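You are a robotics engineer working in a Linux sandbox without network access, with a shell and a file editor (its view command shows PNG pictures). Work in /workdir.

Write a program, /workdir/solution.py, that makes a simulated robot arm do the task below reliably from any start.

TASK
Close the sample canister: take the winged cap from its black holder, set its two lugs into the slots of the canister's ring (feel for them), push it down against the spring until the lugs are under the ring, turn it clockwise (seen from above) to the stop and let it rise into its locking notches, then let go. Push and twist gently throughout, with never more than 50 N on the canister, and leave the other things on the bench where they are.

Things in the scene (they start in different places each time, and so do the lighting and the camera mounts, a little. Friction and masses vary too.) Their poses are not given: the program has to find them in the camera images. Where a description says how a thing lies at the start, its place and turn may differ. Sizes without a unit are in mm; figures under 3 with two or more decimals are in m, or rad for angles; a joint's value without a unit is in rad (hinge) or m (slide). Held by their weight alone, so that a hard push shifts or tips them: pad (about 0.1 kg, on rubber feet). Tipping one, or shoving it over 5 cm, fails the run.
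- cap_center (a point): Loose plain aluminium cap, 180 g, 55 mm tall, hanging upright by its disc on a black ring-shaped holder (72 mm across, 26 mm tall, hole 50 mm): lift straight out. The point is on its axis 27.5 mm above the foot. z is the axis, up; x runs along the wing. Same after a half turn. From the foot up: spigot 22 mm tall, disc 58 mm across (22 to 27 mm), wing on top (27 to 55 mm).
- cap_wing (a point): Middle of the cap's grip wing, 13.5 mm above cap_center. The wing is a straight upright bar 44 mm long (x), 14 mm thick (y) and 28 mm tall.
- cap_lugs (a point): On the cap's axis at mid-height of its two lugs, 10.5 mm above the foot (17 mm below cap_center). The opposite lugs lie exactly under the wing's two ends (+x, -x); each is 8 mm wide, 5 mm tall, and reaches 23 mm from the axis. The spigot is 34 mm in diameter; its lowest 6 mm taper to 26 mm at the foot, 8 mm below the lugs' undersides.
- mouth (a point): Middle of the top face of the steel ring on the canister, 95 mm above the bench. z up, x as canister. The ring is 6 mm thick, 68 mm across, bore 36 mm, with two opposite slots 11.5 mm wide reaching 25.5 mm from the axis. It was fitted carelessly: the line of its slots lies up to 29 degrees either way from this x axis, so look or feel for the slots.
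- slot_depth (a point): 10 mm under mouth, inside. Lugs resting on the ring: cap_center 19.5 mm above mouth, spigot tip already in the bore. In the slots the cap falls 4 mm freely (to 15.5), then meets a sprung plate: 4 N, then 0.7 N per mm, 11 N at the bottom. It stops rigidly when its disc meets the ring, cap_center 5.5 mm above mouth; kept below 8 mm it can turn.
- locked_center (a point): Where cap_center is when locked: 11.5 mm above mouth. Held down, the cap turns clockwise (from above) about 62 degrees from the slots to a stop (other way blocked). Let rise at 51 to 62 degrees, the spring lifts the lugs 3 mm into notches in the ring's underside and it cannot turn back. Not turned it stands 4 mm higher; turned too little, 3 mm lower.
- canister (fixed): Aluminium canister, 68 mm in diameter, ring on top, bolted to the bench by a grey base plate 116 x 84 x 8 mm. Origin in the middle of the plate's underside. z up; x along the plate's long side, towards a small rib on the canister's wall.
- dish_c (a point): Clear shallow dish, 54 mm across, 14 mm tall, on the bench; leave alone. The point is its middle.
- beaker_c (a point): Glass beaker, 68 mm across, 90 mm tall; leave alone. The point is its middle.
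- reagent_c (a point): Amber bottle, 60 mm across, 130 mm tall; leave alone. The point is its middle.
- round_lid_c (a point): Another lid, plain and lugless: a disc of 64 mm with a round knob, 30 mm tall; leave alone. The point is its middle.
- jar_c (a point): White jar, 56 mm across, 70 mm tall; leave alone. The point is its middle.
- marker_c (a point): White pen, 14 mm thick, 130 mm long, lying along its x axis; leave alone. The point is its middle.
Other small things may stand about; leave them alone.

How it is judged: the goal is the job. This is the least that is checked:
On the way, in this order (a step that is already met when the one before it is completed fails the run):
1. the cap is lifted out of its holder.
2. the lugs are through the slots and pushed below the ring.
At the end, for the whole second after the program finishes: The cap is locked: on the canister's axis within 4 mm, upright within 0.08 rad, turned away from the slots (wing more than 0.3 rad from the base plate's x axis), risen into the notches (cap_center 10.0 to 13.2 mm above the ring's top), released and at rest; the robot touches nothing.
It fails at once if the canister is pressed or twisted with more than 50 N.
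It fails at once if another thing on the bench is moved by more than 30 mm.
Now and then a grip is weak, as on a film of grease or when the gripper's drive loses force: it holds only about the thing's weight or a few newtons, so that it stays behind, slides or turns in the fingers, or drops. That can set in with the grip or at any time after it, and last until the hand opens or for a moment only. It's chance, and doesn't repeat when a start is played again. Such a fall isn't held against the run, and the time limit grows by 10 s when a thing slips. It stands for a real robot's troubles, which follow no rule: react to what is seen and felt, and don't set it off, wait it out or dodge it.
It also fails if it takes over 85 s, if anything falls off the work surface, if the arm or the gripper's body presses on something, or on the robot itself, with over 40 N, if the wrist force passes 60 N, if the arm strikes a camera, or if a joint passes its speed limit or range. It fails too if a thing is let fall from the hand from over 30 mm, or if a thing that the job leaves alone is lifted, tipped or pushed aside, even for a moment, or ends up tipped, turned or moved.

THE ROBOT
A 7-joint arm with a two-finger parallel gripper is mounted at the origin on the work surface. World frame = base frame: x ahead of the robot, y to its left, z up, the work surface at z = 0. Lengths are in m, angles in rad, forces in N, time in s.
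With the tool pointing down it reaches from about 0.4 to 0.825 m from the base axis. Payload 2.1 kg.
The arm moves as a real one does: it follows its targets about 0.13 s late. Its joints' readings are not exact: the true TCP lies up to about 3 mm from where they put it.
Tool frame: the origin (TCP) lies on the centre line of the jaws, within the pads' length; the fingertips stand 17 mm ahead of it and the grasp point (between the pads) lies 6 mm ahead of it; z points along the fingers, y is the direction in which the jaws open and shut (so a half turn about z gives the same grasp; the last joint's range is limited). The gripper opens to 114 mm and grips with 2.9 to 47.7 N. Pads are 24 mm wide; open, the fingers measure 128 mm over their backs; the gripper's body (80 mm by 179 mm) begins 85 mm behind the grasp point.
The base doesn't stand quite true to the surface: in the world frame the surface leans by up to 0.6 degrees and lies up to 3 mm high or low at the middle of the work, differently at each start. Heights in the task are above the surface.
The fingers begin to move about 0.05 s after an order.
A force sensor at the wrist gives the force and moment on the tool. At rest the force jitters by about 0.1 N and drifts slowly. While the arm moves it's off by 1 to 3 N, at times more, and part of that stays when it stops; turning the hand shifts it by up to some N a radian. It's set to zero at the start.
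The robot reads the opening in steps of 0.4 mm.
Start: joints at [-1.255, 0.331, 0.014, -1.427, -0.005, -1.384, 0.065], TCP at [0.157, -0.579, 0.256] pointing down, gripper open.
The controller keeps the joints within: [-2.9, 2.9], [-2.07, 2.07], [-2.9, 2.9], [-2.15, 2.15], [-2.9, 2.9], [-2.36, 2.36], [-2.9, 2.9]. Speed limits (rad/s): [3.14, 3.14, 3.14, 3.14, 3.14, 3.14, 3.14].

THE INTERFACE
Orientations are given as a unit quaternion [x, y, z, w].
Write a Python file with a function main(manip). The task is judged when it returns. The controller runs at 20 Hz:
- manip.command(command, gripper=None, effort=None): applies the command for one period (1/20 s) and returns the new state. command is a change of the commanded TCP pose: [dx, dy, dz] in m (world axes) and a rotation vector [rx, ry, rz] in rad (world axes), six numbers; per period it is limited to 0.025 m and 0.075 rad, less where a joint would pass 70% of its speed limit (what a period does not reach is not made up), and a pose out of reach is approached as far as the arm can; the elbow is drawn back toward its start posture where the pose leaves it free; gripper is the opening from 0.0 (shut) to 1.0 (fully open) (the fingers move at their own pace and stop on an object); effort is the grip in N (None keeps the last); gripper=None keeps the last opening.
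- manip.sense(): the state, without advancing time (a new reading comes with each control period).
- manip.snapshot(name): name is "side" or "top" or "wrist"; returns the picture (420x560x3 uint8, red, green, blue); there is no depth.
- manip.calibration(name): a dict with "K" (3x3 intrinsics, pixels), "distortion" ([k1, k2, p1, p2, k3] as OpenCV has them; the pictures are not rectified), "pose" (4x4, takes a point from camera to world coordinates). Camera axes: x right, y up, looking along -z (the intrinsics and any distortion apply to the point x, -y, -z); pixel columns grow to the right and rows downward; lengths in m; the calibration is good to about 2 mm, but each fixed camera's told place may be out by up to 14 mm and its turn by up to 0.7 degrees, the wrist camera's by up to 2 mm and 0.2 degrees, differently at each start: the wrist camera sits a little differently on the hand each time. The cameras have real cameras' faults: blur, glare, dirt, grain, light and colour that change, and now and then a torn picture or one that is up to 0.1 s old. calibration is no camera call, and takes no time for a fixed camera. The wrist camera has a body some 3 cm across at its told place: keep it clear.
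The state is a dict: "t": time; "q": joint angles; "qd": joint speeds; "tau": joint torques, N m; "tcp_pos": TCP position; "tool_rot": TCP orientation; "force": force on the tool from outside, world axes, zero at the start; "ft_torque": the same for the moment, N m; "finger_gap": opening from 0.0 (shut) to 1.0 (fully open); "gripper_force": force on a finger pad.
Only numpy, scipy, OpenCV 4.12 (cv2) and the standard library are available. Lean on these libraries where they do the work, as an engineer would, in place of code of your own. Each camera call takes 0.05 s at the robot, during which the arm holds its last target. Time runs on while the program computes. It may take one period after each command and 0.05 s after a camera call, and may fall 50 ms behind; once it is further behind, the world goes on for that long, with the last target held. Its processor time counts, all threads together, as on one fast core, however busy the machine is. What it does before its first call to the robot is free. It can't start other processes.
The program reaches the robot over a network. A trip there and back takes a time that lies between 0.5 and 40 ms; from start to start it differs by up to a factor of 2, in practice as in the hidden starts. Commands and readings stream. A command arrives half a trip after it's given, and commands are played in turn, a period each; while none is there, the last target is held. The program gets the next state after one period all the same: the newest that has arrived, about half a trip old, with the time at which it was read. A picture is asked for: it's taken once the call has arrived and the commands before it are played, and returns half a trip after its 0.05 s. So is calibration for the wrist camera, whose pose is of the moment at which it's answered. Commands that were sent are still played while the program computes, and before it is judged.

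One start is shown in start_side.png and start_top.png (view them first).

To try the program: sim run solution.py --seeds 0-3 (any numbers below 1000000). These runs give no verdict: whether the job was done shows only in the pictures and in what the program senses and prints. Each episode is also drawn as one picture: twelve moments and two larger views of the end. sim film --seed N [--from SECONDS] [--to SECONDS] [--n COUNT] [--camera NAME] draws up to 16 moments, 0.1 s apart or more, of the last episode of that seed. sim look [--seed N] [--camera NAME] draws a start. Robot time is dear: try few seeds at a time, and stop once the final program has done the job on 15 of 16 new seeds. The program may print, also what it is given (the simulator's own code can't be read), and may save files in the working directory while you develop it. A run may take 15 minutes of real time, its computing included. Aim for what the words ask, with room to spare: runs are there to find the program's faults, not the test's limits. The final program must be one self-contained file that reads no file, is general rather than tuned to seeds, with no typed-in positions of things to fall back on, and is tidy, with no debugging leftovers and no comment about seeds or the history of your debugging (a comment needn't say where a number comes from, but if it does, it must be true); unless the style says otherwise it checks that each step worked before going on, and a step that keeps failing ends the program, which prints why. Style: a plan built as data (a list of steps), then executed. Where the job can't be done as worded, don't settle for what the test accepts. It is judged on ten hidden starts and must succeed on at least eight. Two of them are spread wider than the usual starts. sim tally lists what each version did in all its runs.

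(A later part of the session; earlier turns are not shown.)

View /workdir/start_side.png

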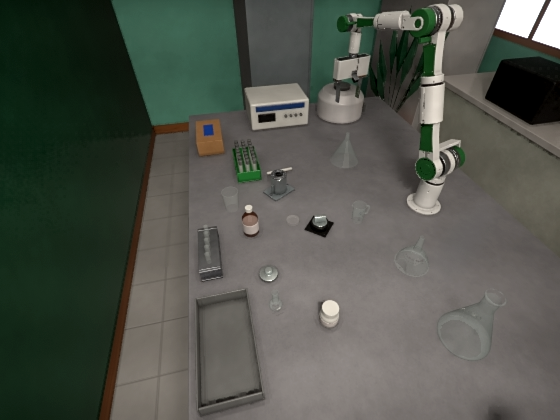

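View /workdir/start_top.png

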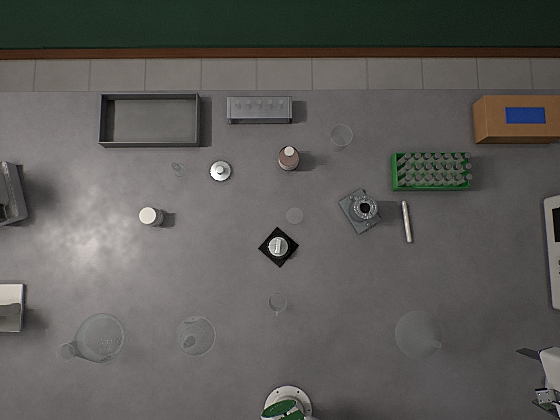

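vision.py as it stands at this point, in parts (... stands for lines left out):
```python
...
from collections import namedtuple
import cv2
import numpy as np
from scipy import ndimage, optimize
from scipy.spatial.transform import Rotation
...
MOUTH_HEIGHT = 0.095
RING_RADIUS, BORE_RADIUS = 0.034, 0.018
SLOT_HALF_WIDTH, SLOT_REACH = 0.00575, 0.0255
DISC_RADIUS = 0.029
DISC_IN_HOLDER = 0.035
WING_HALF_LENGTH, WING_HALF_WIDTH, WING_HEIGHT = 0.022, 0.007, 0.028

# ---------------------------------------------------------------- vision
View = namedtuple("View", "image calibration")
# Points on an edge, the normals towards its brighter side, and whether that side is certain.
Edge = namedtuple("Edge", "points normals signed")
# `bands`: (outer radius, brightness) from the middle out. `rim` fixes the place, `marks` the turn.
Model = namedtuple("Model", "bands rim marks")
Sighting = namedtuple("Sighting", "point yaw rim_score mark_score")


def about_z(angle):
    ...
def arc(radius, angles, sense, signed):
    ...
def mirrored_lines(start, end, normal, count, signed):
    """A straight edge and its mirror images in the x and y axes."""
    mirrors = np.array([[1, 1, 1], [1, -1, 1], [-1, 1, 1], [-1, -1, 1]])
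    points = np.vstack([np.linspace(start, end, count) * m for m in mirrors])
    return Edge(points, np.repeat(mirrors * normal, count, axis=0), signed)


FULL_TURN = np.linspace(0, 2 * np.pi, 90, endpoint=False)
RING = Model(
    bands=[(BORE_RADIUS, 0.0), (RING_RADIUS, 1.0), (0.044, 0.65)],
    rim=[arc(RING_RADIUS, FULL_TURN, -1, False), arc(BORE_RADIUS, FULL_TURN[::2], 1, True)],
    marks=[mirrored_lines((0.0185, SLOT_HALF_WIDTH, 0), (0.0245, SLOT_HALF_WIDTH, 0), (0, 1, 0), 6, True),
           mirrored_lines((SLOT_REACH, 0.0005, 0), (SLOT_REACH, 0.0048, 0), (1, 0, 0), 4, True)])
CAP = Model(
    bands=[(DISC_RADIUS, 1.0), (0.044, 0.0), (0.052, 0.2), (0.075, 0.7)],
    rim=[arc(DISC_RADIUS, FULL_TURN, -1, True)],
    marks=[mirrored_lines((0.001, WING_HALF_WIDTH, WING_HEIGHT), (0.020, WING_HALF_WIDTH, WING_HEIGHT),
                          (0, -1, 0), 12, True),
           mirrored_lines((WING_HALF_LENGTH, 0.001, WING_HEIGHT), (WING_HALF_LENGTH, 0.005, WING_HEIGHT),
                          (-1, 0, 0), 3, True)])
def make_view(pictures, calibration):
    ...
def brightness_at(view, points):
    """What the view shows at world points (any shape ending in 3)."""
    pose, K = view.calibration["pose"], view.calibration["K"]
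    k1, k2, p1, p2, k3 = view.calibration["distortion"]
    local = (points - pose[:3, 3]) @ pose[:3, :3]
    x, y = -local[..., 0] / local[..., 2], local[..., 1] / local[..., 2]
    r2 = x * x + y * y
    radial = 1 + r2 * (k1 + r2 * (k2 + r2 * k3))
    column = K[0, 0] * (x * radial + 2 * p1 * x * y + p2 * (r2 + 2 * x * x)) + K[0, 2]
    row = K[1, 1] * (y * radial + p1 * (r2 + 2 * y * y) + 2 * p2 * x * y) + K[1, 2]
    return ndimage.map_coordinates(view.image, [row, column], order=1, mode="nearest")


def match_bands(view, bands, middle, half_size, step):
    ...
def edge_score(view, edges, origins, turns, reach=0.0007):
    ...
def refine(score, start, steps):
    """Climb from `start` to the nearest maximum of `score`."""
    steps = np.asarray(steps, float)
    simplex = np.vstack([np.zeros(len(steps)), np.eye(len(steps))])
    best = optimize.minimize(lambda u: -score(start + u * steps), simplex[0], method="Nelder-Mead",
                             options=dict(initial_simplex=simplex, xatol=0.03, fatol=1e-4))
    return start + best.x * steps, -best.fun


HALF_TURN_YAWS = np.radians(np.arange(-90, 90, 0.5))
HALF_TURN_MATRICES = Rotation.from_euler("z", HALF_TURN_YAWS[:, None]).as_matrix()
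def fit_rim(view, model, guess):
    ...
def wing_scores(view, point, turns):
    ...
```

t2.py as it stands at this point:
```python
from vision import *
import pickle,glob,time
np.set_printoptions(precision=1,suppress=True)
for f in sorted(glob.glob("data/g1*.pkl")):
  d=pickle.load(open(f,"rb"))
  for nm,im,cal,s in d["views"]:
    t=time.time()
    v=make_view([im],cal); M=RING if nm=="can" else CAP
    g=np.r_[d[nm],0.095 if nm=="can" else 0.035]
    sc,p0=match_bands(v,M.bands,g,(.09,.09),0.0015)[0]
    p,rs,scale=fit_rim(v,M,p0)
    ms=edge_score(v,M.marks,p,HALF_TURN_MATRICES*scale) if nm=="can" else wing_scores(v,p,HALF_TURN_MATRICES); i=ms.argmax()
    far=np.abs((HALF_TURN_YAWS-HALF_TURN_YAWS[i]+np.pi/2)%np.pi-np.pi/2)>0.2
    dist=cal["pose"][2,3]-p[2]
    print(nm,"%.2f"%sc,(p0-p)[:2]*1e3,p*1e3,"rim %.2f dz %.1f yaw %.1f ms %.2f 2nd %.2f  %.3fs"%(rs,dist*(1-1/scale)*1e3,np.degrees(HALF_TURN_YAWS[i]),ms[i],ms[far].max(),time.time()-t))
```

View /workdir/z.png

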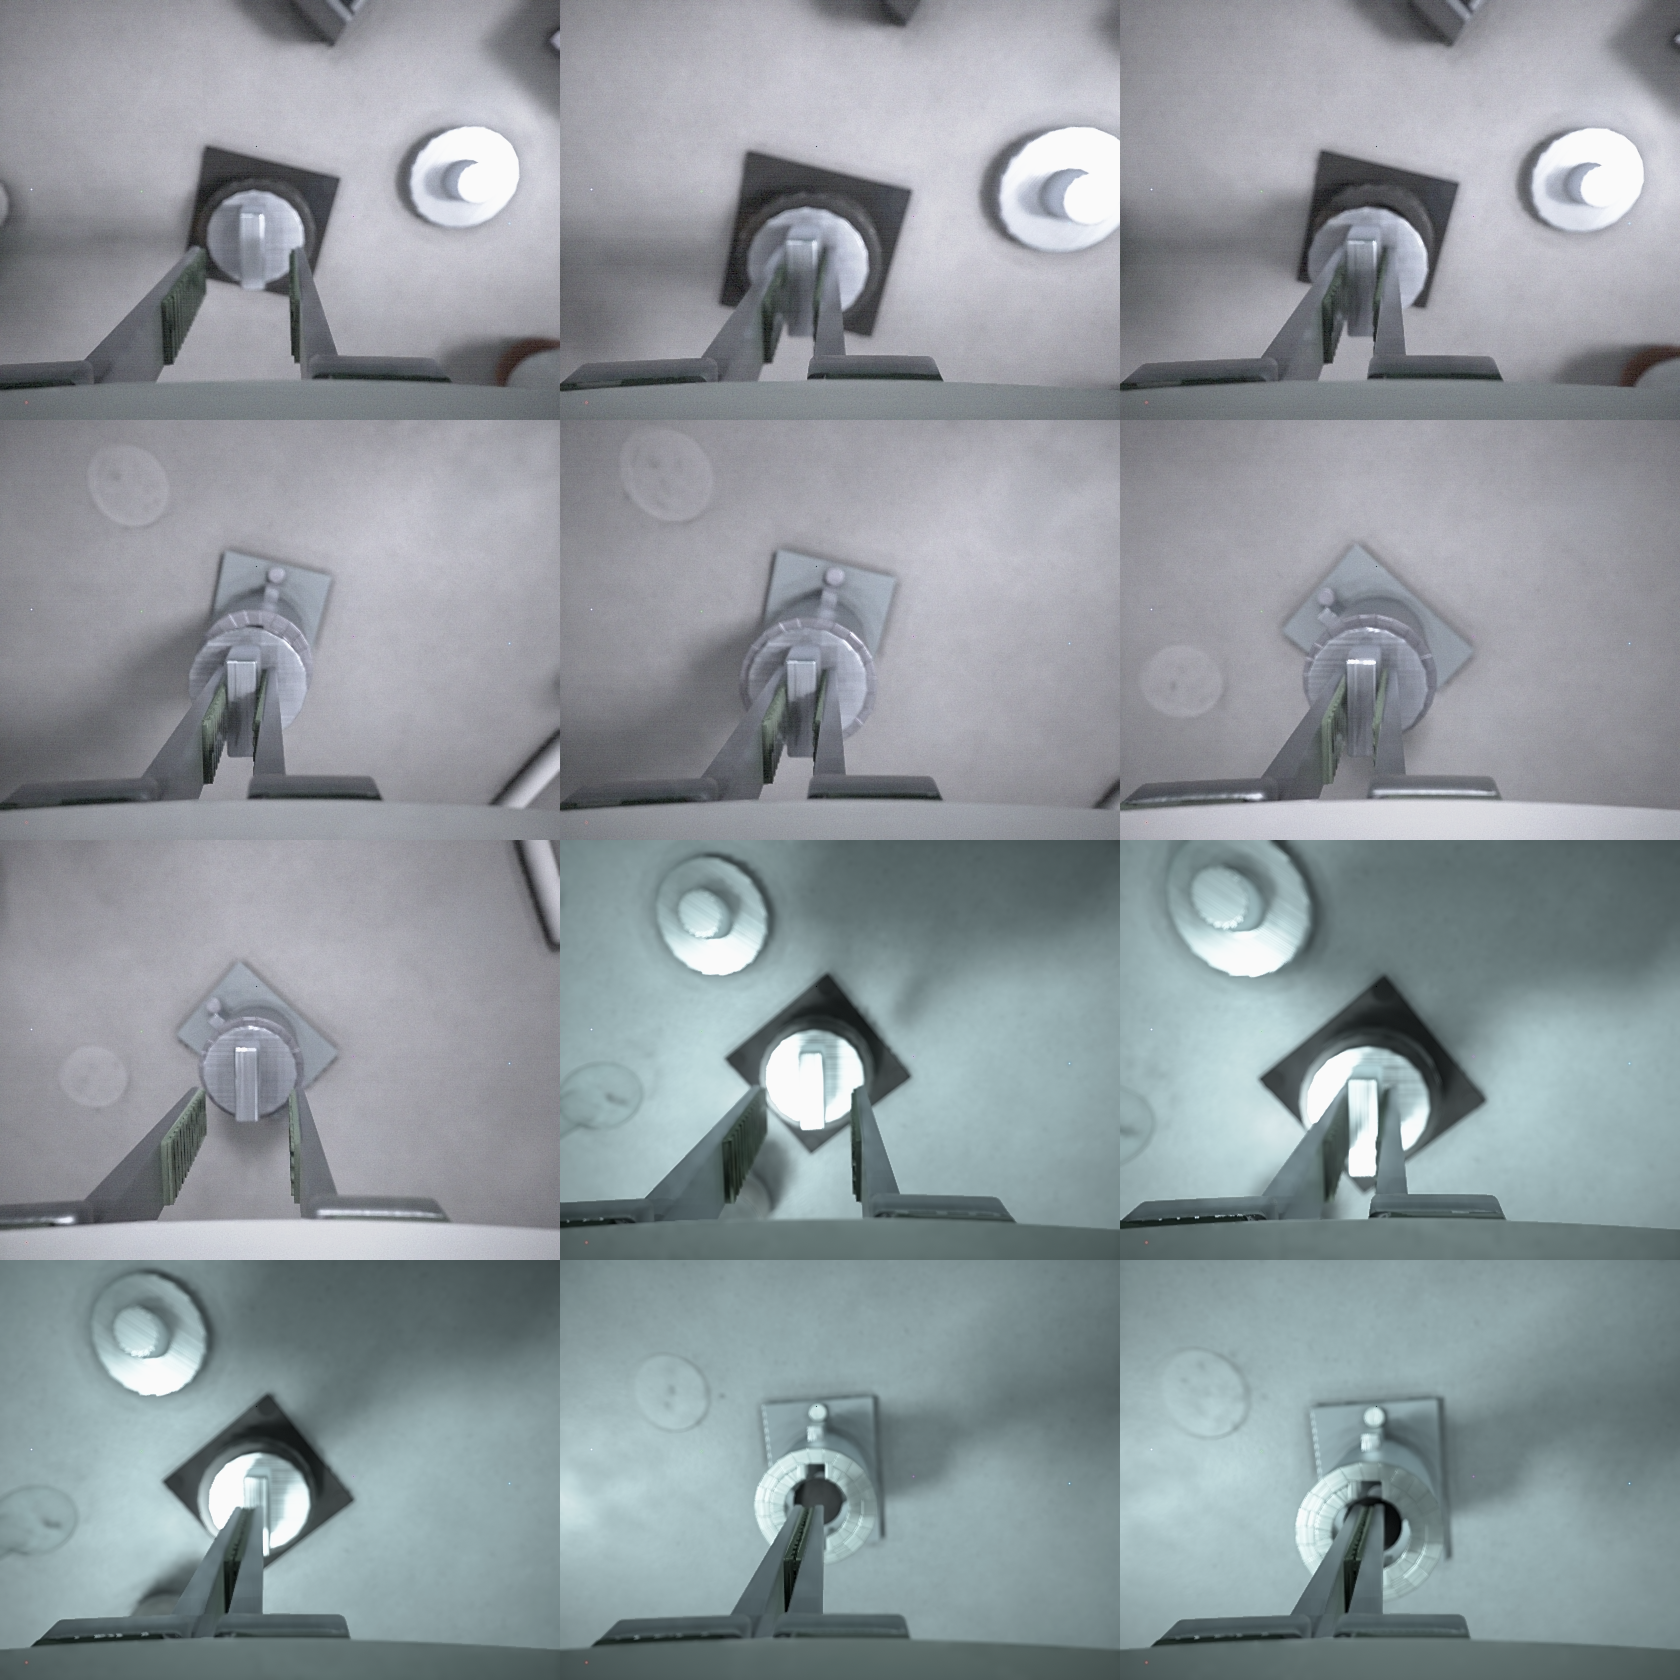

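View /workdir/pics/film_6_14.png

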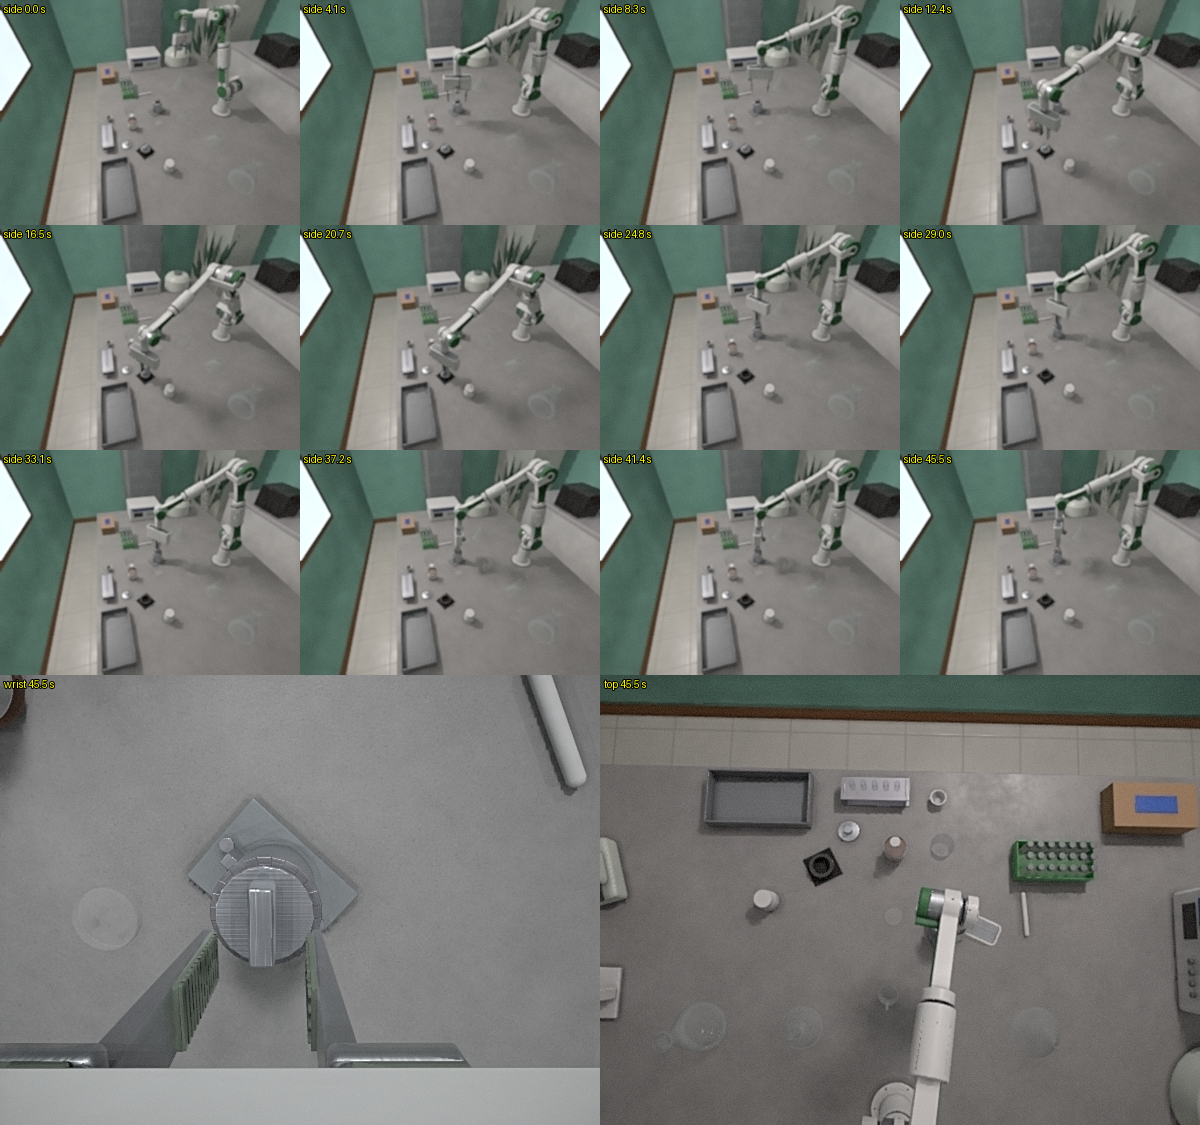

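```bash
cd /workdir; cat > solution.py <<'E'
"""Close the bayonet canister: find cap and canister, seat the lugs, push, turn, let rise, let go.

The top camera gives rough places, the wrist camera exact places and turns, and touch the heights.
PLAN, at the end of the file, lists the steps; each checks its own result and names the step to
go back to when it fails.
"""
from collections import Counter, namedtuple

import cv2
import numpy as np
from scipy import ndimage, optimize
from scipy.spatial.transform import Rotation

# ---------------------------------------------------------------- the parts (m, rad, N)
MOUTH_HEIGHT = 0.095
RING_RADIUS, BORE_RADIUS = 0.034, 0.018
SLOT_HALF_WIDTH, SLOT_REACH = 0.00575, 0.0255
DISC_RADIUS = 0.029
WING_HALF_LENGTH, WING_THICKNESS, WING_HEIGHT = 0.022, 0.014, 0.028
CAP_WEIGHT = 1.8
STOP_ANGLE, NOTCH_ANGLE = np.radians(62), np.radians(51)
# The cap's height is that of its disc's top face, on which the fingertips rest:
DISC_ABOVE_FOOT = 0.027
DISC_IN_HOLDER = 0.031  # above the bench
DISC_ON_RING, DISC_ON_SPRING, DISC_LOCKED, DISC_PRESSED = 0.019, 0.015, 0.011, 0.005  # above the mouth

# ---------------------------------------------------------------- the robot
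PERIOD = 0.05
TIP_AHEAD = 0.017
FULL_OPENING = 0.114
WING_OPENING, RING_OPENING = 0.036, 0.048
GRIP_FORCE = 45.0
TRAVEL_HEIGHT = 0.175  # of the fingertips; a carried cap clears the tallest thing on the bench
LOOK_HEIGHT = 0.158
MAX_SWIVEL = 2.15  # of the hand, from pointing away from the base
FORCE_LIMIT = 32.0


class StepFailed(Exception):
    pass


def require(condition, complaint):
    if not condition:
        raise StepFailed(complaint)


def nearest_half_turn(angle, reference):
    return reference + (angle - reference + np.pi / 2) % np.pi - np.pi / 2


def bearing(point):
    return np.arctan2(point[1], point[0])


def at_height(point, z):
    return np.array([point[0], point[1], z])


def pointing_down(yaw):
    return Rotation.from_euler("xz", [np.pi, yaw])


# ---------------------------------------------------------------- vision
View = namedtuple("View", "image K distortion pose")
# Points on an edge, the normals towards its brighter side, and whether that side is certain.
Edge = namedtuple("Edge", "points normals signed")
Sighting = namedtuple("Sighting", "point size_height")


def circle_edge(radius, count, sense, signed):
    angles = np.linspace(0, 2 * np.pi, count, endpoint=False)
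    outward = np.c_[np.cos(angles), np.sin(angles), np.zeros(count)]
    return Edge(radius * outward, sense * outward, signed)


def mirrored_edge(start, end, normal, count):
    """A straight edge and its mirror images in the x and y axes."""
    mirrors = np.array([[1, 1, 1], [1, -1, 1], [-1, 1, 1], [-1, -1, 1]])
    points = np.vstack([np.linspace(start, end, count) * mirror for mirror in mirrors])
    return Edge(points, np.repeat(mirrors * normal, count, axis=0), True)


# How a thing looks from above, from its middle out: (outer radius, brightness).
RING_BANDS = [(BORE_RADIUS, 0.0), (RING_RADIUS, 1.0), (0.044, 0.65)]
CAP_BANDS = [(DISC_RADIUS, 1.0), (0.044, 0.0), (0.052, 0.2), (0.075, 0.7)]
RING_RIM = [circle_edge(RING_RADIUS, 90, -1, False), circle_edge(BORE_RADIUS, 45, 1, True)]
DISC_RIM = [circle_edge(DISC_RADIUS, 90, -1, True)]
SLOT_EDGES = [mirrored_edge((0.0185, SLOT_HALF_WIDTH, 0), (0.0245, SLOT_HALF_WIDTH, 0), (0, 1, 0), 6),
              mirrored_edge((SLOT_REACH, 0.0005, 0), (SLOT_REACH, 0.0048, 0), (1, 0, 0), 4)]
YAWS = np.radians(np.arange(-90.0, 90.0, 0.75))
YAW_MATRICES = Rotation.from_euler("z", YAWS[:, None]).as_matrix()


def take_view(manip, camera):
    """The median of three pictures, as log brightness, so that contrast is alike in any light."""
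    greys = [cv2.cvtColor(manip.snapshot(camera), cv2.COLOR_RGB2GRAY) for _ in range(3)]
    calibration = manip.calibration(camera)
    image = cv2.GaussianBlur(np.log(np.sort(greys, axis=0)[1].astype(np.float32) + 12), (0, 0), 0.7)
    return View(image, *(np.asarray(calibration[key], float) for key in ("K", "distortion", "pose")))


def brightness_at(view, points):
    """What the view shows at world points (any shape ending in 3)."""
    k1, k2, p1, p2, k3 = view.distortion
    local = (points - view.pose[:3, 3]) @ view.pose[:3, :3]
    x, y = -local[..., 0] / local[..., 2], local[..., 1] / local[..., 2]
    r2 = x * x + y * y
    radial = 1 + r2 * (k1 + r2 * (k2 + r2 * k3))
    column = view.K[0, 0] * (x * radial + 2 * p1 * x * y + p2 * (r2 + 2 * x * x)) + view.K[0, 2]
    row = view.K[1, 1] * (y * radial + p1 * (r2 + 2 * y * y) + 2 * p2 * x * y) + view.K[1, 2]
    return ndimage.map_coordinates(view.image, [row, column], order=1, mode="nearest")


def level_grid(middle, half_size, step):
    xs, ys = (np.arange(m - h, m + h, step) for m, h in zip(middle, half_size))
    return np.stack(np.broadcast_arrays(xs[None, :], ys[:, None], middle[2]), axis=-1)


def match_bands(view, bands, middle, half_size, step):
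    """Places in a level window where concentric bands correlate with the view: (score, point), best first."""
    grid = level_grid(middle, half_size, step)
    plan = cv2.GaussianBlur(brightness_at(view, grid), (0, 0), 1.0)
    n = int(bands[-1][0] / step)
    radius = np.hypot(*np.mgrid[-n:n + 1, -n:n + 1]) * step
    mask = (radius <= bands[-1][0]).astype(np.float32)
    template = np.select([radius <= r for r, _ in bands], [b for _, b in bands], bands[-1][1])
    template = cv2.GaussianBlur(template.astype(np.float32), (0, 0), 0.8)
    template = (template - np.average(template, weights=mask)) * mask
    template /= np.sqrt((template ** 2).sum() * mask.sum())
    mask /= mask.sum()
    variance = cv2.filter2D(plan * plan, -1, mask) - cv2.filter2D(plan, -1, mask) ** 2
    score = cv2.filter2D(plan, -1, template) / np.sqrt(np.maximum(variance, 0) + 0.05 ** 2)
    peaks = np.argwhere(score == ndimage.maximum_filter(score, int(0.05 / step)))
    return sorted(((score[i, j], grid[i, j]) for i, j in peaks), key=lambda peak: -peak[0])


def edge_score(view, edges, origin, matrix, reach=0.0007):
    """How well edges show when placed at `origin` and turned or scaled by `matrix`; either may be a batch."""
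    transposed = np.swapaxes(matrix, -1, -2)
    scores = []
    for edge in edges:
        points = origin[..., None, :] + edge.points @ transposed
        offset = reach * edge.normals @ transposed
        rise = brightness_at(view, points + offset) - brightness_at(view, points - offset)
        rise = np.maximum(rise, 0) if edge.signed else np.abs(rise)
        scores.append(np.sqrt(rise + 0.02) - np.sqrt(0.02))
    return np.concatenate(scores, axis=-1).mean(axis=-1)


def climb(score, start, steps):
    """The nearest maximum of `score`, and its value."""
    steps = np.asarray(steps, float)
    simplex = np.vstack([np.zeros(len(steps)), np.eye(len(steps))])
    best = optimize.minimize(lambda u: -score(start + u * steps), simplex[0], method="Nelder-Mead",
                             options=dict(initial_simplex=simplex, xatol=0.03, fatol=1e-4))
    return start + best.x * steps, -best.fun


def fit_rim(view, rim, guess):
    """The middle of a level rim near `guess`, as far from the camera as its apparent size says, and its score."""
    origins = level_grid(guess, (0.007, 0.007), 0.0008).reshape(-1, 3)
    start = origins[np.argmax(edge_score(view, rim, origins, np.eye(3), reach=0.001))]
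    fit, score = climb(lambda p: edge_score(view, rim, at_height(p, guess[2]), p[2] * np.eye(3)),
                       at_height(start, 1.0), [0.0005, 0.0005, 0.015])
    camera = view.pose[:3, 3]
    return camera + (at_height(fit, guess[2]) - camera) / fit[2], score


def along_sight(view, point, z):
    """Where the line of sight through `point` meets the level `z`."""
    camera = view.pose[:3, 3]
    return camera + (point - camera) * (z - camera[2]) / (point[2] - camera[2])


def wing_scores(view, disc):
    """For each of YAWS, how strongly straight edges run along a wing that stands on the disc at `disc`."""
    patch = level_grid((0, 0, WING_HEIGHT - 0.002), (0.0181, 0.0096), 0.0005)[:, ::5]
    seen = brightness_at(view, disc + patch @ np.swapaxes(YAW_MATRICES, -1, -2)[:, None])
    slope = np.tanh((seen[:, 2:] - seen[:, :-2]) / 0.1)
    return (slope.mean(axis=-1) ** 2).mean(axis=-1)


def best_yaw(scores):
    """The best of YAWS, and how many times its score exceeds that of any clearly different one."""
    scores = ndimage.gaussian_filter1d(scores, 1.5, mode="wrap")
    yaw = YAWS[np.argmax(scores)]
    others = scores[np.abs(nearest_half_turn(YAWS, yaw) - yaw) > 0.3]
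    return yaw, scores.max() / max(others.max(), 1e-6)


# ---------------------------------------------------------------- the arm
class Arm:
    """Moves the hand, which points down. Places are those of the point between the fingertips."""

    def __init__(self, manip):
        self.manip = manip
        self.state = manip.sense()
        self.wrench_zero = np.zeros(6)
        self.rebase()
        self.target_yaw = bearing(self.rotation.apply([1, 0, 0]))
        camera = np.asarray(manip.calibration("wrist")["pose"])[:3, 3]
        self.camera_in_hand = self.rotation.inv().apply(camera - self.tip)

    @property
    def rotation(self):
        return Rotation.from_quat(self.state["tool_rot"])

    @property
    def tip(self):
        return self.state["tcp_pos"] + self.rotation.apply([0, 0, TIP_AHEAD])

    @property
    def yaw(self):
        return nearest_half_turn(bearing(self.rotation.apply([1, 0, 0])), self.target_yaw)

    @property
    def wrench(self):
        return np.r_[self.state["force"], self.state["ft_torque"]] - self.wrench_zero

    @property
    def force(self):
        return self.wrench[:3]

    @property
    def twist(self):
        return self.wrench[5]

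    @property
    def opening(self):
        return self.state["finger_gap"] * FULL_OPENING

    def rebase(self):
        """At rest, count the target as being where the hand is, so the next command makes up the difference."""
        self.target, self.target_rotation = self.tip, self.rotation

    def command(self, target, yaw, **gripper):
        rotation = pointing_down(yaw)
        shift = (target - rotation.apply([0, 0, TIP_AHEAD])
                 - self.target + self.target_rotation.apply([0, 0, TIP_AHEAD]))
        turn = (rotation * self.target_rotation.inv()).as_rotvec()
        self.state = self.manip.command(np.r_[shift, turn], **gripper)
        self.target, self.target_yaw, self.target_rotation = np.array(target), yaw, rotation

    def hold(self, seconds, **gripper):
        for _ in range(round(seconds / PERIOD)):
            self.command(self.target, self.target_yaw, **gripper)

    def open_to(self, opening, wait=0.0):
        self.hold(PERIOD + wait, gripper=opening / FULL_OPENING)

    def tare(self):
        readings = []
        for _ in range(3):
            self.hold(PERIOD)
            readings.append(self.wrench)
        self.wrench_zero = self.wrench_zero + np.mean(readings, axis=0)

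    def move(self, goal, yaw=None, speed=0.4, watch=None):
        """A smooth straight move through free space. It backs off and fails if it meets something."""
        start, start_yaw = self.target, self.target_yaw
        yaw = start_yaw if yaw is None else yaw
        distance, angle = np.linalg.norm(goal - start), abs(yaw - start_yaw)
        cruise = max(distance / speed, angle / 1.35, 0.1)
        ramp = max(distance / cruise / 1.2, angle / cruise / 5.0, 0.15)
        rates = np.convolve(np.ones(int(cruise / PERIOD) + 1), np.ones(int(ramp / PERIOD) + 1))
        limit = np.linalg.norm(self.force) + 10.0
        for share in np.cumsum(rates) / rates.sum():
            self.command(start + share * (goal - start), start_yaw + share * (yaw - start_yaw))
            if np.linalg.norm(self.force) > limit:
                self.command(self.tip + 0.004 * self.force / np.linalg.norm(self.force), self.target_yaw)
                raise StepFailed("the hand met something on its way")
            if watch:
                watch()

    def settle(self, correct=False):
        """Wait until the arm has caught up, and if asked make up what it falls short by."""
        goal = self.target
        self.hold(0.35)
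        if correct:
            self.rebase()
            self.command(goal, self.target_yaw)
            self.hold(0.2)

    def travel(self, goal, yaw, speed=0.4, watch=None):
        """Go to `goal` from above, crossing the bench no lower than LOOK_HEIGHT."""
        if self.target[2] < LOOK_HEIGHT - 0.005:
            self.move(at_height(self.target, LOOK_HEIGHT), speed=0.25, watch=watch)
        self.move(at_height(goal, max(goal[2], LOOK_HEIGHT)), yaw, speed, watch)
        if goal[2] < LOOK_HEIGHT:
            self.move(goal, speed=0.25, watch=watch)

    def look(self):
        self.settle()
        return take_view(self.manip, "wrist")

    def look_down_on(self, point, yaw):
        """A view with the camera straight above `point`, in which an error of height hardly matters."""
        self.travel(at_height(point - pointing_down(yaw).apply(self.camera_in_hand), LOOK_HEIGHT), yaw)
        return self.look()

    def touch(self, point, margin):
        """Lower the fingertips onto a surface within `margin` of `point`; its height. They are left resting on it."""
        self.move(point + [0, 0, margin], speed=0.07)
        self.settle(correct=True)
        self.tare()
        while self.force[2] < 2.5:
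            require(self.tip[2] > point[2] - margin, "the fingertips found nothing to touch")
            steer = 0.1 * (point - self.tip)
            self.command(self.target + at_height(steer, -0.0006), self.target_yaw)
        self.command(self.target + [0, 0, 0.003], self.target_yaw)
        return self.tip[2]

    def comply(self, down, turn=0.0):
        """One period in contact: go `down` and `turn` by these amounts while giving way to sideways force."""
        sideways = np.clip(self.force[:2], -8, 8)
        give = 4e-5 * (sideways - np.clip(sideways, -0.7, 0.7))
        self.command(self.target + at_height(give, -down), self.target_yaw + turn)

    def press(self, force, turn=0.0, speed=0.014):
        """One period of pressing down with `force`."""
        self.comply(np.clip(5e-5 * (force - self.force[2]), -speed * PERIOD, speed * PERIOD), turn)
        require(np.linalg.norm(self.force) < FORCE_LIMIT, "the force grew too large")


# ---------------------------------------------------------------- the steps
class Job:
    """What is known so far, and the steps. A step raises StepFailed if it did not work."""

    def __init__(self, manip):
        self.manip = manip
        self.arm = Arm(manip)
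        self.ring_guesses, self.cap_guesses = [], []
        self.camera_error = np.zeros(3)  # of the wrist camera's told place, in the hand's frame
        self.mouth = self.slot_yaw = None
        self.cap = self.cap_yaw = None  # where the cap's disc last rested
        self.cap_in_mouth = False
        self.gripping = False
        self.grip_place = None  # where the camera saw the disc in the hand when it closed

    # -- helpers

    @property
    def disc_height(self):
        return self.arm.tip[2] - self.mouth[2]

    def periods(self, seconds, complaint):
        """Count out control periods for a loop that must end by itself within `seconds`."""
        yield from range(round(seconds / PERIOD))
        raise StepFailed(complaint)

    def check_held(self):
        require(self.arm.opening > WING_THICKNESS - 0.004, "the cap is not between the fingers")

    def check_grip(self):
        self.check_held()
        require(self.arm.opening < WING_THICKNESS + 0.002, "the wing is askew between the fingers")
        require(self.arm.state["gripper_force"] > 0.5 * GRIP_FORCE, "the grip is weak")

    def disc_in_hand(self):
        view = take_view(self.manip, "wrist")
        seen, _ = fit_rim(view, DISC_RIM, self.arm.tip)
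        return self.arm.rotation.inv().apply(along_sight(view, seen, self.arm.tip[2]) - self.arm.tip)

    def side_yaw(self, point):
        """A turn of the hand that puts the camera beside it, so both are equally far from the base."""
        side = 1.0 if self.arm.target_yaw > bearing(point) else -1.0
        return bearing(point) + side * 1.2

    def sight_ring(self, view, guess):
        score, rough = match_bands(view, RING_BANDS, guess, (0.09, 0.09), 0.0015)[0]
        middle, rim_score = fit_rim(view, RING_RIM, rough)
        require(score > 0.5 and rim_score > 0.15 and abs(middle[2] - MOUTH_HEIGHT) < 0.015,
                "the canister's ring is not where it seemed to be")
        return middle

    def sight_wing(self, view, disc):
        yaw, clarity = best_yaw(wing_scores(view, disc))
        require(clarity > 1.4, "the cap's wing does not show clearly")
        return yaw

    # -- finding things

    def survey(self):
        view = take_view(self.manip, "top")

        def guesses(bands, height):
            peaks = match_bands(view, bands, (0.58, 0.0, height), (0.34, 0.58), 0.002)
            return [point for score, point in peaks if score > 0.4 and 0.35 < np.hypot(*point[:2]) < 0.83][:3]

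        self.ring_guesses, self.cap_guesses = guesses(RING_BANDS, MOUTH_HEIGHT), guesses(CAP_BANDS, DISC_IN_HOLDER)
        require(self.ring_guesses and self.cap_guesses, "the top camera does not show both canister and cap")

    def measure_canister(self):
        """Two views a half turn apart give the mouth and the camera's error, a third helps with the slots."""
        arm = self.arm
        guess = self.ring_guesses.pop(0)
        self.ring_guesses.append(guess)
        arm.open_to(FULL_OPENING)
        yaws = bearing(guess) + np.array([-0.5, 0.5]) * np.pi
        arm.travel(at_height(guess - pointing_down(yaws[0]).apply(arm.camera_in_hand),
                             max(arm.target[2] - 0.03, LOOK_HEIGHT)), yaws[0], speed=0.45)
        views, middles = [], []
        for yaw in yaws:
            views.append(arm.look_down_on(guess, yaw))
            middles.append(self.sight_ring(views[-1], guess))
            guess = middles[-1]
        mouth = np.mean(middles, axis=0)
        error = pointing_down(yaws[1]).inv().apply(at_height(mouth - middles[1], 0.0))
        require(np.linalg.norm(error) < 0.006, "two views of the ring disagree")
        arm.move(mouth + [0, 0, 0.04])
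        views.append(arm.look())
        middles.append(self.sight_ring(views[-1], mouth))
        slot_yaw, _ = best_yaw(sum(edge_score(view, SLOT_EDGES, middle, YAW_MATRICES)
                                   for view, middle in zip(views, middles)))
        arm.open_to(RING_OPENING, wait=0.2)
        mouth[2] = arm.touch(mouth, margin=0.007)
        self.mouth, self.camera_error = mouth, error
        self.slot_yaw = nearest_half_turn(slot_yaw, bearing(mouth) + STOP_ANGLE / 2)

    def find_cap(self):
        self.arm.open_to(RING_OPENING)
        if self.cap_in_mouth:
            self.find_cap_in_mouth()
        else:
            self.find_cap_in_holder()

    def find_cap_in_holder(self):
        arm = self.arm
        level = self.mouth[2] - MOUTH_HEIGHT + DISC_IN_HOLDER
        guess = at_height(self.cap_guesses[0], level)
        view = arm.look_down_on(guess, self.side_yaw(guess))
        score, rough = match_bands(view, CAP_BANDS, guess, (0.1, 0.1), 0.0015)[0]
        seen, rim_score = fit_rim(view, DISC_RIM, rough)
        if not (score > 0.5 and rim_score > 0.25 and abs(seen[2] - level) < 0.018):
            self.cap_guesses.append(self.cap_guesses.pop(0))
            raise StepFailed("the cap is not where it seemed to be")
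        seen = along_sight(view, seen, level)
        wing_yaw = self.sight_wing(view, seen)
        self.cap = seen + arm.rotation.apply(self.camera_error)
        leeway = MAX_SWIVEL - np.pi / 2
        wanted = np.clip(self.slot_yaw, bearing(self.cap) - leeway, bearing(self.cap) + leeway)
        self.cap_yaw = nearest_half_turn(wing_yaw, wanted)

    def find_cap_in_mouth(self):
        arm = self.arm
        self.cap = self.mouth + [0, 0, (DISC_ON_RING + DISC_PRESSED) / 2]
        view = arm.look_down_on(self.cap, self.side_yaw(self.cap))
        wing_yaw = self.sight_wing(view, self.cap - arm.rotation.apply(self.camera_error))
        self.cap_yaw = nearest_half_turn(wing_yaw, self.slot_yaw - STOP_ANGLE / 2)

    # -- taking the cap

    def grip_cap(self):
        """Close on the wing with the fingertips on the disc, which then bears the push."""
        arm = self.arm
        arm.open_to(WING_OPENING)
        arm.travel(self.cap + [0, 0, WING_HEIGHT + 0.014], self.cap_yaw)
        self.cap[2] = arm.touch(self.cap, margin=0.01)
        require(not self.cap_in_mouth or self.disc_height > DISC_PRESSED - 0.001, "there is no cap in the mouth")
        self.gripping = True
        arm.hold(0.55, gripper=0.0, effort=GRIP_FORCE)
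        arm.wrench_zero[2] -= CAP_WEIGHT
        self.check_grip()

    def lift_cap(self):
        """Lift it just clear, from where it can only slip back into the holder, and see that it came along."""
        if self.cap_in_mouth:
            return
        arm = self.arm
        gripped_at = self.disc_in_hand()
        arm.move(at_height(arm.target, self.cap[2] + DISC_ABOVE_FOOT), speed=0.06, watch=self.check_grip)
        arm.hold(0.25)
        slid = np.linalg.norm(self.disc_in_hand() - gripped_at)
        self.check_grip()
        require(slid < 0.0015, "the cap slid in the fingers")

    def carry_cap(self):
        if self.cap_in_mouth:
            return
        arm = self.arm
        arm.move(at_height(arm.target, TRAVEL_HEIGHT), speed=0.3, watch=self.check_held)
        arm.move(at_height(self.mouth, TRAVEL_HEIGHT), self.slot_yaw, watch=self.check_held)
        arm.move(self.mouth + [0, 0, DISC_ABOVE_FOOT + 0.02], speed=0.15, watch=self.check_held)
        arm.settle(correct=True)
        arm.tare()
        self.check_held()

    # -- closing the canister

    def enter_bore(self):
        """Lower the spigot into the bore, until the lugs are at the ring or something bears the cap."""
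        arm = self.arm
        self.cap_in_mouth = True
        for _ in self.periods(5.0, "the cap does not go down"):
            self.check_held()
            if arm.force[2] > 4.0 or self.disc_height < DISC_ON_RING + 0.004:
                return
            if self.disc_height > DISC_ABOVE_FOOT - 0.002 and np.linalg.norm(arm.force) < 2.0:
                arm.command(arm.target + at_height(0.1 * (self.mouth - arm.tip), -0.0012), arm.target_yaw)
            else:
                arm.comply(0.0008)

    def seat_lugs(self):
        """Press lightly; while the ring bears the lugs, turn to and fro ever wider until they sink into the slots."""
        arm = self.arm
        sweep = list(self.slot_yaw + np.radians([0, 9, -9, 25, -25, 60, -60]))
        for _ in self.periods(25.0, "the lugs do not find the slots"):
            self.check_grip()
            if self.disc_height < DISC_ON_SPRING + 0.0015:
                break
            if arm.force[2] < 3.5:
                arm.comply(0.0005)
                continue
            require(abs(arm.twist) < 0.25, "the cap is stuck above the slots")
            if abs(sweep[0] - arm.target_yaw) < 0.001:
                sweep.pop(0)
                require(sweep, "the lugs do not find the slots")
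            arm.press(6.0, turn=np.clip(sweep[0] - arm.target_yaw, -0.012, 0.012))
        if len(sweep) < 7 and abs(arm.yaw - self.slot_yaw) > np.radians(5):
            self.slot_yaw = arm.yaw

    def push_down(self):
        arm = self.arm
        for _ in self.periods(5.0, "the cap does not go down against the spring"):
            self.check_grip()
            arm.press(21.0)
            if arm.force[2] > 15.0 or self.disc_height < DISC_PRESSED + 0.0003 and arm.force[2] > 12.0:
                break
        require(abs(self.disc_height - DISC_PRESSED) < 0.002, "the cap stopped before the lugs were under the ring")

    def turn_to_stop(self):
        arm = self.arm
        for _ in self.periods(10.0, "the cap does not turn"):
            self.check_grip()
            if arm.twist > 0.2:
                break
            asked = self.slot_yaw - arm.target_yaw
            require(asked < STOP_ANGLE + 0.2, "the cap turned past where the stop should be")
            rate = np.interp(asked, [0.0, 0.1, NOTCH_ANGLE - 0.1, NOTCH_ANGLE + 0.05], [0.012, 0.03, 0.03, 0.005])
            arm.press(14.0 if self.disc_height < DISC_PRESSED + 0.0015 else 18.0, turn=-rate)
        turned = self.slot_yaw - arm.yaw
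        arm.comply(0.0, turn=arm.yaw + 0.03 - arm.target_yaw)
        require(turned > NOTCH_ANGLE + 0.05, "the cap stuck before the stop")

    def ease_up(self, ceiling):
        """Follow the spring up until the cap no longer pushes on the hand or its disc is at `ceiling`."""
        arm = self.arm
        for _ in self.periods(5.0, "the cap does not rise"):
            if arm.force[2] < -CAP_WEIGHT or self.disc_height > ceiling:
                break
            arm.comply(-0.0005 if arm.force[2] > 8.0 else -0.00035)
        arm.comply(0.001)

    def let_rise(self):
        self.ease_up(DISC_LOCKED + 0.0025)
        require(abs(self.disc_height - DISC_LOCKED) < 0.0015, "the cap did not stop rising at the notches' height")

    def let_go(self):
        arm = self.arm
        self.gripping = False
        arm.open_to(WING_OPENING, wait=0.35)
        arm.move(arm.target + [0, 0, WING_HEIGHT + 0.012], speed=0.1)

    def check_locked(self):
        arm = self.arm
        arm.open_to(FULL_OPENING)
        view = arm.look()
        disc = self.mouth + [0, 0, DISC_LOCKED] - arm.rotation.apply(self.camera_error)
        turned = nearest_half_turn(self.slot_yaw - self.sight_wing(view, disc), STOP_ANGLE)
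        require(NOTCH_ANGLE - 0.1 < turned < STOP_ANGLE + 0.1, "the released cap is not turned to the notches")

    # -- after a failure

    def free_hand(self):
        """Leave the cap resting, with the spring eased, and get the open hand clear above it."""
        arm = self.arm
        if not self.gripping:
            arm.move(at_height(arm.target, max(arm.target[2], LOOK_HEIGHT)), speed=0.15)
        elif arm.opening < WING_THICKNESS - 0.004:
            self.gripping = False
            arm.move(at_height(arm.target, max(arm.target[2], LOOK_HEIGHT)), speed=0.15)
        elif self.cap_in_mouth:
            arm.comply(0.0, turn=arm.yaw - arm.target_yaw)
            if self.disc_height < DISC_ON_SPRING:
                self.ease_up(DISC_ON_SPRING + 0.0005)
            self.let_go()
        else:
            arm.travel(at_height(self.cap, arm.target[2]), self.cap_yaw) if arm.target[2] > LOOK_HEIGHT else None
            while arm.force[2] < 3.5 and arm.tip[2] > self.cap[2] + 0.001:
                arm.comply(0.0012)
            self.let_go()


# ---------------------------------------------------------------- the plan
Step = namedtuple("Step", "name action on_failure")
PLAN = [
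    Step("survey the bench", Job.survey, "survey the bench"),
    Step("measure the canister", Job.measure_canister, "measure the canister"),
    Step("find the cap", Job.find_cap, "find the cap"),
    Step("grip the cap", Job.grip_cap, "find the cap"),
    Step("lift the cap", Job.lift_cap, "find the cap"),
    Step("carry the cap", Job.carry_cap, "find the cap"),
    Step("enter the bore", Job.enter_bore, "find the cap"),
    Step("seat the lugs", Job.seat_lugs, "find the cap"),
    Step("push down", Job.push_down, "find the cap"),
    Step("turn to the stop", Job.turn_to_stop, "find the cap"),
    Step("let it rise", Job.let_rise, "find the cap"),
    Step("let go", Job.let_go, "find the cap"),
    Step("check the lock", Job.check_locked, "find the cap"),
]
MAX_FAILURES = 4


def execute(plan, job):
    names = [step.name for step in plan]
    failures = Counter()
    index = 0
    while index < len(plan):
        step = plan[index]
        try:
            step.action(job)
            index += 1
        except StepFailed as failure:
            print(f"{job.arm.state['t']:.1f} s: '{step.name}' failed: {failure}")
            failures[step.name] += 1
            job.free_hand()
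            require(failures[step.name] < MAX_FAILURES, f"'{step.name}' keeps failing: {failure}")
            index = names.index(step.on_failure)


def main(manip):
    try:
        execute(PLAN, Job(manip))
        print("The canister is closed and locked.")
    except StepFailed as failure:
        print(f"Stopped: {failure}")
E
cat > dev.py <<'E'

# ======== development wrapper
import pickle, os, traceback, time
np.set_printoptions(precision=1,suppress=True,linewidth=200)
LOG=[];PICS=[];TAG=[""];JOB=[None]
class Spy:
    def __init__(s,m): s.m=m; s.ims=[]
    def sense(s): return s.m.sense()
    def command(s,c,**k):
        k=HOOK(s,k) if "HOOK" in globals() else k
        st=s.m.command(c,**k); a=JOB[0].arm
        LOG.append(dict(st,cmd=a.target+[0,0,TIP_AHEAD],yaw=a.target_yaw,tag=TAG[0],F=st["force"]-a.wrench_zero[:3],M=st["ft_torque"]-a.wrench_zero[3:])); return st
    def snapshot(s,n): im=s.m.snapshot(n); s.ims.append(im); return im
    def calibration(s,n):
        c=s.m.calibration(n)
        if s.ims: PICS.append((TAG[0],s.ims,c,s.m.sense())); s.ims=[]
        return c
def _wrap(st):
    def f(job):
        JOB[0]=job; TAG[0]=st.action.__name__; n=len(LOG); NOTES.clear()
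        try: return st.action(job)
        finally:
            a=job.arm; L=LOG[n:]
            if L or NOTES: print("  %5.1f %-16s"%(a.state["t"],TAG[0]),"F<%.0f Mz<%.2f"%(max([np.linalg.norm(l["F"]) for l in L]+[0]),max([abs(l["M"][2]) for l in L]+[0])),
              "g%.0f"%min([l["gripper_force"] for l in L[-3:]]+[99]),
              *(["rel",(a.tip-job.mouth)*1e3,"turn %.1f"%np.degrees(job.slot_yaw-a.yaw)] if job.mouth is not None and np.hypot(*(a.tip-job.mouth)[:2])<.02 else []),
              *(["mouth",job.mouth*1e3,"cam",job.camera_error*1e3] if TAG[0]=="measure_canister" and job.mouth is not None else []),
              *(["cap",job.cap*1e3] if TAG[0] in("grip_cap",) else []),*NOTES)
            TAG[0]="recover"
    return st._replace(action=f)
NOTES=[]
def _note(name,fmt):
    g=globals()[name]
    def f(*a,**k): r=g(*a,**k); NOTES.append(fmt(r)); return r
    globals()[name]=f
_note("match_bands",lambda r:"b%.2f"%r[0][0]); _note("fit_rim",lambda r:"r%.2f/z%.0f"%(r[1],r[0][2]*1e3)); _note("best_yaw",lambda r:"y%.1f/%.1f"%(np.degrees(r[0]),r[1]))
_d=Job.disc_in_hand
def _dh(s): r=_d(s); NOTES.append(str(r[:2]*1e3)); return r
Job.disc_in_hand=_dh
PLAN=[_wrap(s) for s in PLAN]
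_main=main
def main(m):
    try: _main(Spy(m))
    finally:
        f="data/r_%d.pkl"%(time.time_ns()//1000%10**8); print("  log",f); pickle.dump((LOG,PICS),open(f,"wb"))
E
cat solution.py dev.py > run_dev.py; time sim run run_dev.py --seeds 13,15,16
```

```text
seed 13: ran (41.97 s, 0.16 s of it while the program computed)
  peaks (forces smoothed over 0.04 s; joint_speed as a share of its limit): {'wrist_N': 17.08, 'joint_speed': 0.49}
  printed:
        0.0 survey           F<0 Mz<0.00 g99 b0.89 b0.80
        9.8 measure_canister F<7 Mz<0.06 g0 rel [-0.3 -0.1  0. ] turn -101.1 mouth [469.5 -77.   94.5] cam [-1.8 -1.2 -0. ] b0.90 r0.41/z96 b0.92 r0.43/z96 b0.85 r0.41/z97 y-19.5/3.6
       11.8 find_cap         F<6 Mz<0.02 g0 b0.80 r0.62/z38 y-51.8/12.3
       17.7 grip_cap         F<7 Mz<0.10 g50 cap [618.8 237.5  30.7]
       18.7 lift_cap         F<8 Mz<0.03 g49 r0.42/z35 [-0.9  1. ] r0.42/z61 [-0.4  0.9]
       21.8 carry_cap        F<6 Mz<0.04 g45 rel [-0.1 -0.3 46.6] turn 0.0
       23.0 enter_bore       F<2 Mz<0.01 g45 rel [ 0.3 -1.1 21.9] turn 0.1
       23.6 seat_lugs        F<6 Mz<0.03 g45 rel [ 0.4 -0.7 16.5] turn -1.6
       24.6 push_down        F<17 Mz<0.12 g45 rel [ 0.4 -1.   8.1] turn -3.0
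    24.6 s: 'push down' failed: the cap stopped before the lugs were under the ring
       28.9 find_cap         F<3 Mz<0.03 g0 y-18.8/15.7
       33.1 grip_cap         F<5 Mz<0.03 g47 rel [-0.8 -1.3 14.2] turn -0.6 cap [469.5 -77.  108.4]
       34.2 push_down        F<15 Mz<0.02 g47 rel [-0.8 -1.3  4.9] turn -0.7
       37.8 turn_to_stop     F<17 Mz<0.23 g47 rel [-0.9 -2.7  5. ] turn 61.4
       39.1 let_rise         F<16 Mz<0.09 g46 rel [-1.  -2.4 11.1] turn 59.5
       40.0 let_go           F<7 Mz<0.04 g0 rel [-1.7 -0.1 47.2] turn 59.6
       40.5 check_locked     F<3 Mz<0.03 g0 rel [-1.9 -0.1 53.2] turn 59.6 y-78.8/13.6
    The canister is closed and locked.
      log data/r_34312000.pkl
seed 15: ran (32.46 s, 0.17 s of it while the program computed)
  peaks (forces smoothed over 0.04 s; joint_speed as a share of its limit): {'wrist_N': 16.45, 'joint_speed': 0.47}
  printed:
        0.0 survey           F<0 Mz<0.00 g99 b0.87 b0.82
       10.4 measure_canister F<6 Mz<0.05 g0 rel [-0.5 -0.3  0. ] turn -112.7 mouth [488.5 151.1  92.2] cam [-1.8  2.5  0. ] b0.88 r0.48/z95 b0.88 r0.46/z95 b0.76 r0.39/z95 y-5.2/3.5
       12.7 find_cap         F<5 Mz<0.02 g0 b0.81 r0.56/z32 y-21.0/12.2
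       17.9 grip_cap         F<9 Mz<0.05 g50 cap [ 474.7 -257.1   25.5]
       18.9 lift_cap         F<8 Mz<0.02 g48 r0.48/z29 [-0.3 -2.2] r0.50/z56 [ 0.2 -2. ]
       22.3 carry_cap        F<3 Mz<0.02 g48 rel [-1.3 -0.2 46. ] turn -0.0
       23.4 enter_bore       F<1 Mz<0.02 g48 rel [-0.5 -0.2 22.5] turn -0.0
       23.9 seat_lugs        F<1 Mz<0.01 g48 rel [-0.3 -0.8 16.5] turn 0.0
       25.0 push_down        F<12 Mz<0.02 g49 rel [-0.3 -0.8  5.1] turn -0.0
       28.4 turn_to_stop     F<18 Mz<0.25 g49 rel [-1.2 -2.1  5.2] turn 60.4
       29.6 let_rise         F<14 Mz<0.06 g48 rel [-1.  -2.2 11. ] turn 58.3
       30.5 let_go           F<10 Mz<0.05 g0 rel [-0.5 -0.2 47.1] turn 58.5
       30.9 check_locked     F<2 Mz<0.01 g0 rel [-1.  -0.3 54.4] turn 58.5 y-63.8/15.1
    The canister is closed and locked.
      log data/r_15487446.pkl
seed 16: ran (54.28 s, 0.17 s of it while the program computed)
  peaks (forces smoothed over 0.04 s; joint_speed as a share of its limit): {'wrist_N': 16.38, 'joint_speed': 0.45}
  printed:
        0.0 survey           F<0 Mz<0.00 g99 b0.80 b0.82
        7.2 measure_canister F<3 Mz<0.05 g0 b0.83 r0.33/z97 b0.82 r0.35/z98 b0.66 r0.09/z100
    7.2 s: 'measure the canister' failed: the canister's ring is not where it seemed to be
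       10.7 measure_canister F<4 Mz<0.04 g0 b0.50 r0.10/z91
    10.7 s: 'measure the canister' failed: the canister's ring is not where it seemed to be
       12.9 measure_canister F<4 Mz<0.01 g0 b0.49 r0.07/z93
    12.9 s: 'measure the canister' failed: the canister's ring is not where it seemed to be
       22.0 measure_canister F<5 Mz<0.05 g1 rel [0.8 0.1 0. ] turn -74.4 mouth [ 653.8 -146.8   97. ] cam [-0.2  0.4  0. ] b0.84 r0.34/z97 b0.82 r0.35/z99 b0.65 r0.33/z100 y1.5/3.3
       24.0 find_cap         F<5 Mz<0.02 g0 b0.76 r0.56/z37 y-33.8/4.5
       29.8 grip_cap         F<9 Mz<0.04 g48 cap [574.3 249.9  31.9]
       30.8 lift_cap         F<8 Mz<0.01 g46 r0.45/z35 [-2.4 -0.1] r0.42/z60 [-1.6 -0.1]
       34.0 carry_cap        F<4 Mz<0.02 g46 rel [-0.9 -0.7 46.5] turn 0.1
       35.1 enter_bore       F<1 Mz<0.01 g46 rel [-0.1 -0.  23. ] turn 0.1
       35.7 seat_lugs        F<1 Mz<0.01 g46 rel [-0.1 -0.  16.3] turn 0.1
       36.8 push_down        F<13 Mz<0.01 g46 rel [-0.1 -0.1  4.9] turn 0.1
       40.5 turn_to_stop     F<19 Mz<0.21 g51 rel [-0.6 -1.   4.7] turn 62.9
       42.2 let_rise         F<14 Mz<0.15 g45 rel [-2.6  2.5 12.6] turn 61.0
    42.2 s: 'let it rise' failed: the cap did not stop rising at the notches' height
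       44.2 find_cap         F<4 Mz<0.02 g0 y-61.5/8.8
       48.2 grip_cap         F<4 Mz<0.02 g46 rel [-0.6 -0.6 10.9] turn 62.6 cap [ 653.8 -146.8  107.9]
       49.2 push_down        F<13 Mz<0.06 g46 rel [-0.7 -0.6  4.9] turn 62.8
       49.6 turn_to_stop     F<15 Mz<0.25 g47 rel [-0.4 -0.6  4.8] turn 64.1
       51.4 let_rise         F<19 Mz<0.15 g46 rel [-0.5 -0.5 11.1] turn 62.5
       52.3 let_go           F<8 Mz<0.06 g0 rel [-0.8 -0.6 47.9] turn 62.3
       52.7 check_locked     F<2 Mz<0.01 g0 rel [-1.3 -0.2 54.4] turn 62.3 y-61.5/4.6
    The canister is closed and locked.
      log data/r_63340608.pkl
seed 13 drawn, picture: /workdir/pics/film_9_13.png
seed 15 drawn, picture: /workdir/pics/film_9_15.png
seed 16 drawn, picture: /workdir/pics/film_9_16.png
3 run

real	1m51.851s
user	0m0.034s
sys	0m0.012s
```

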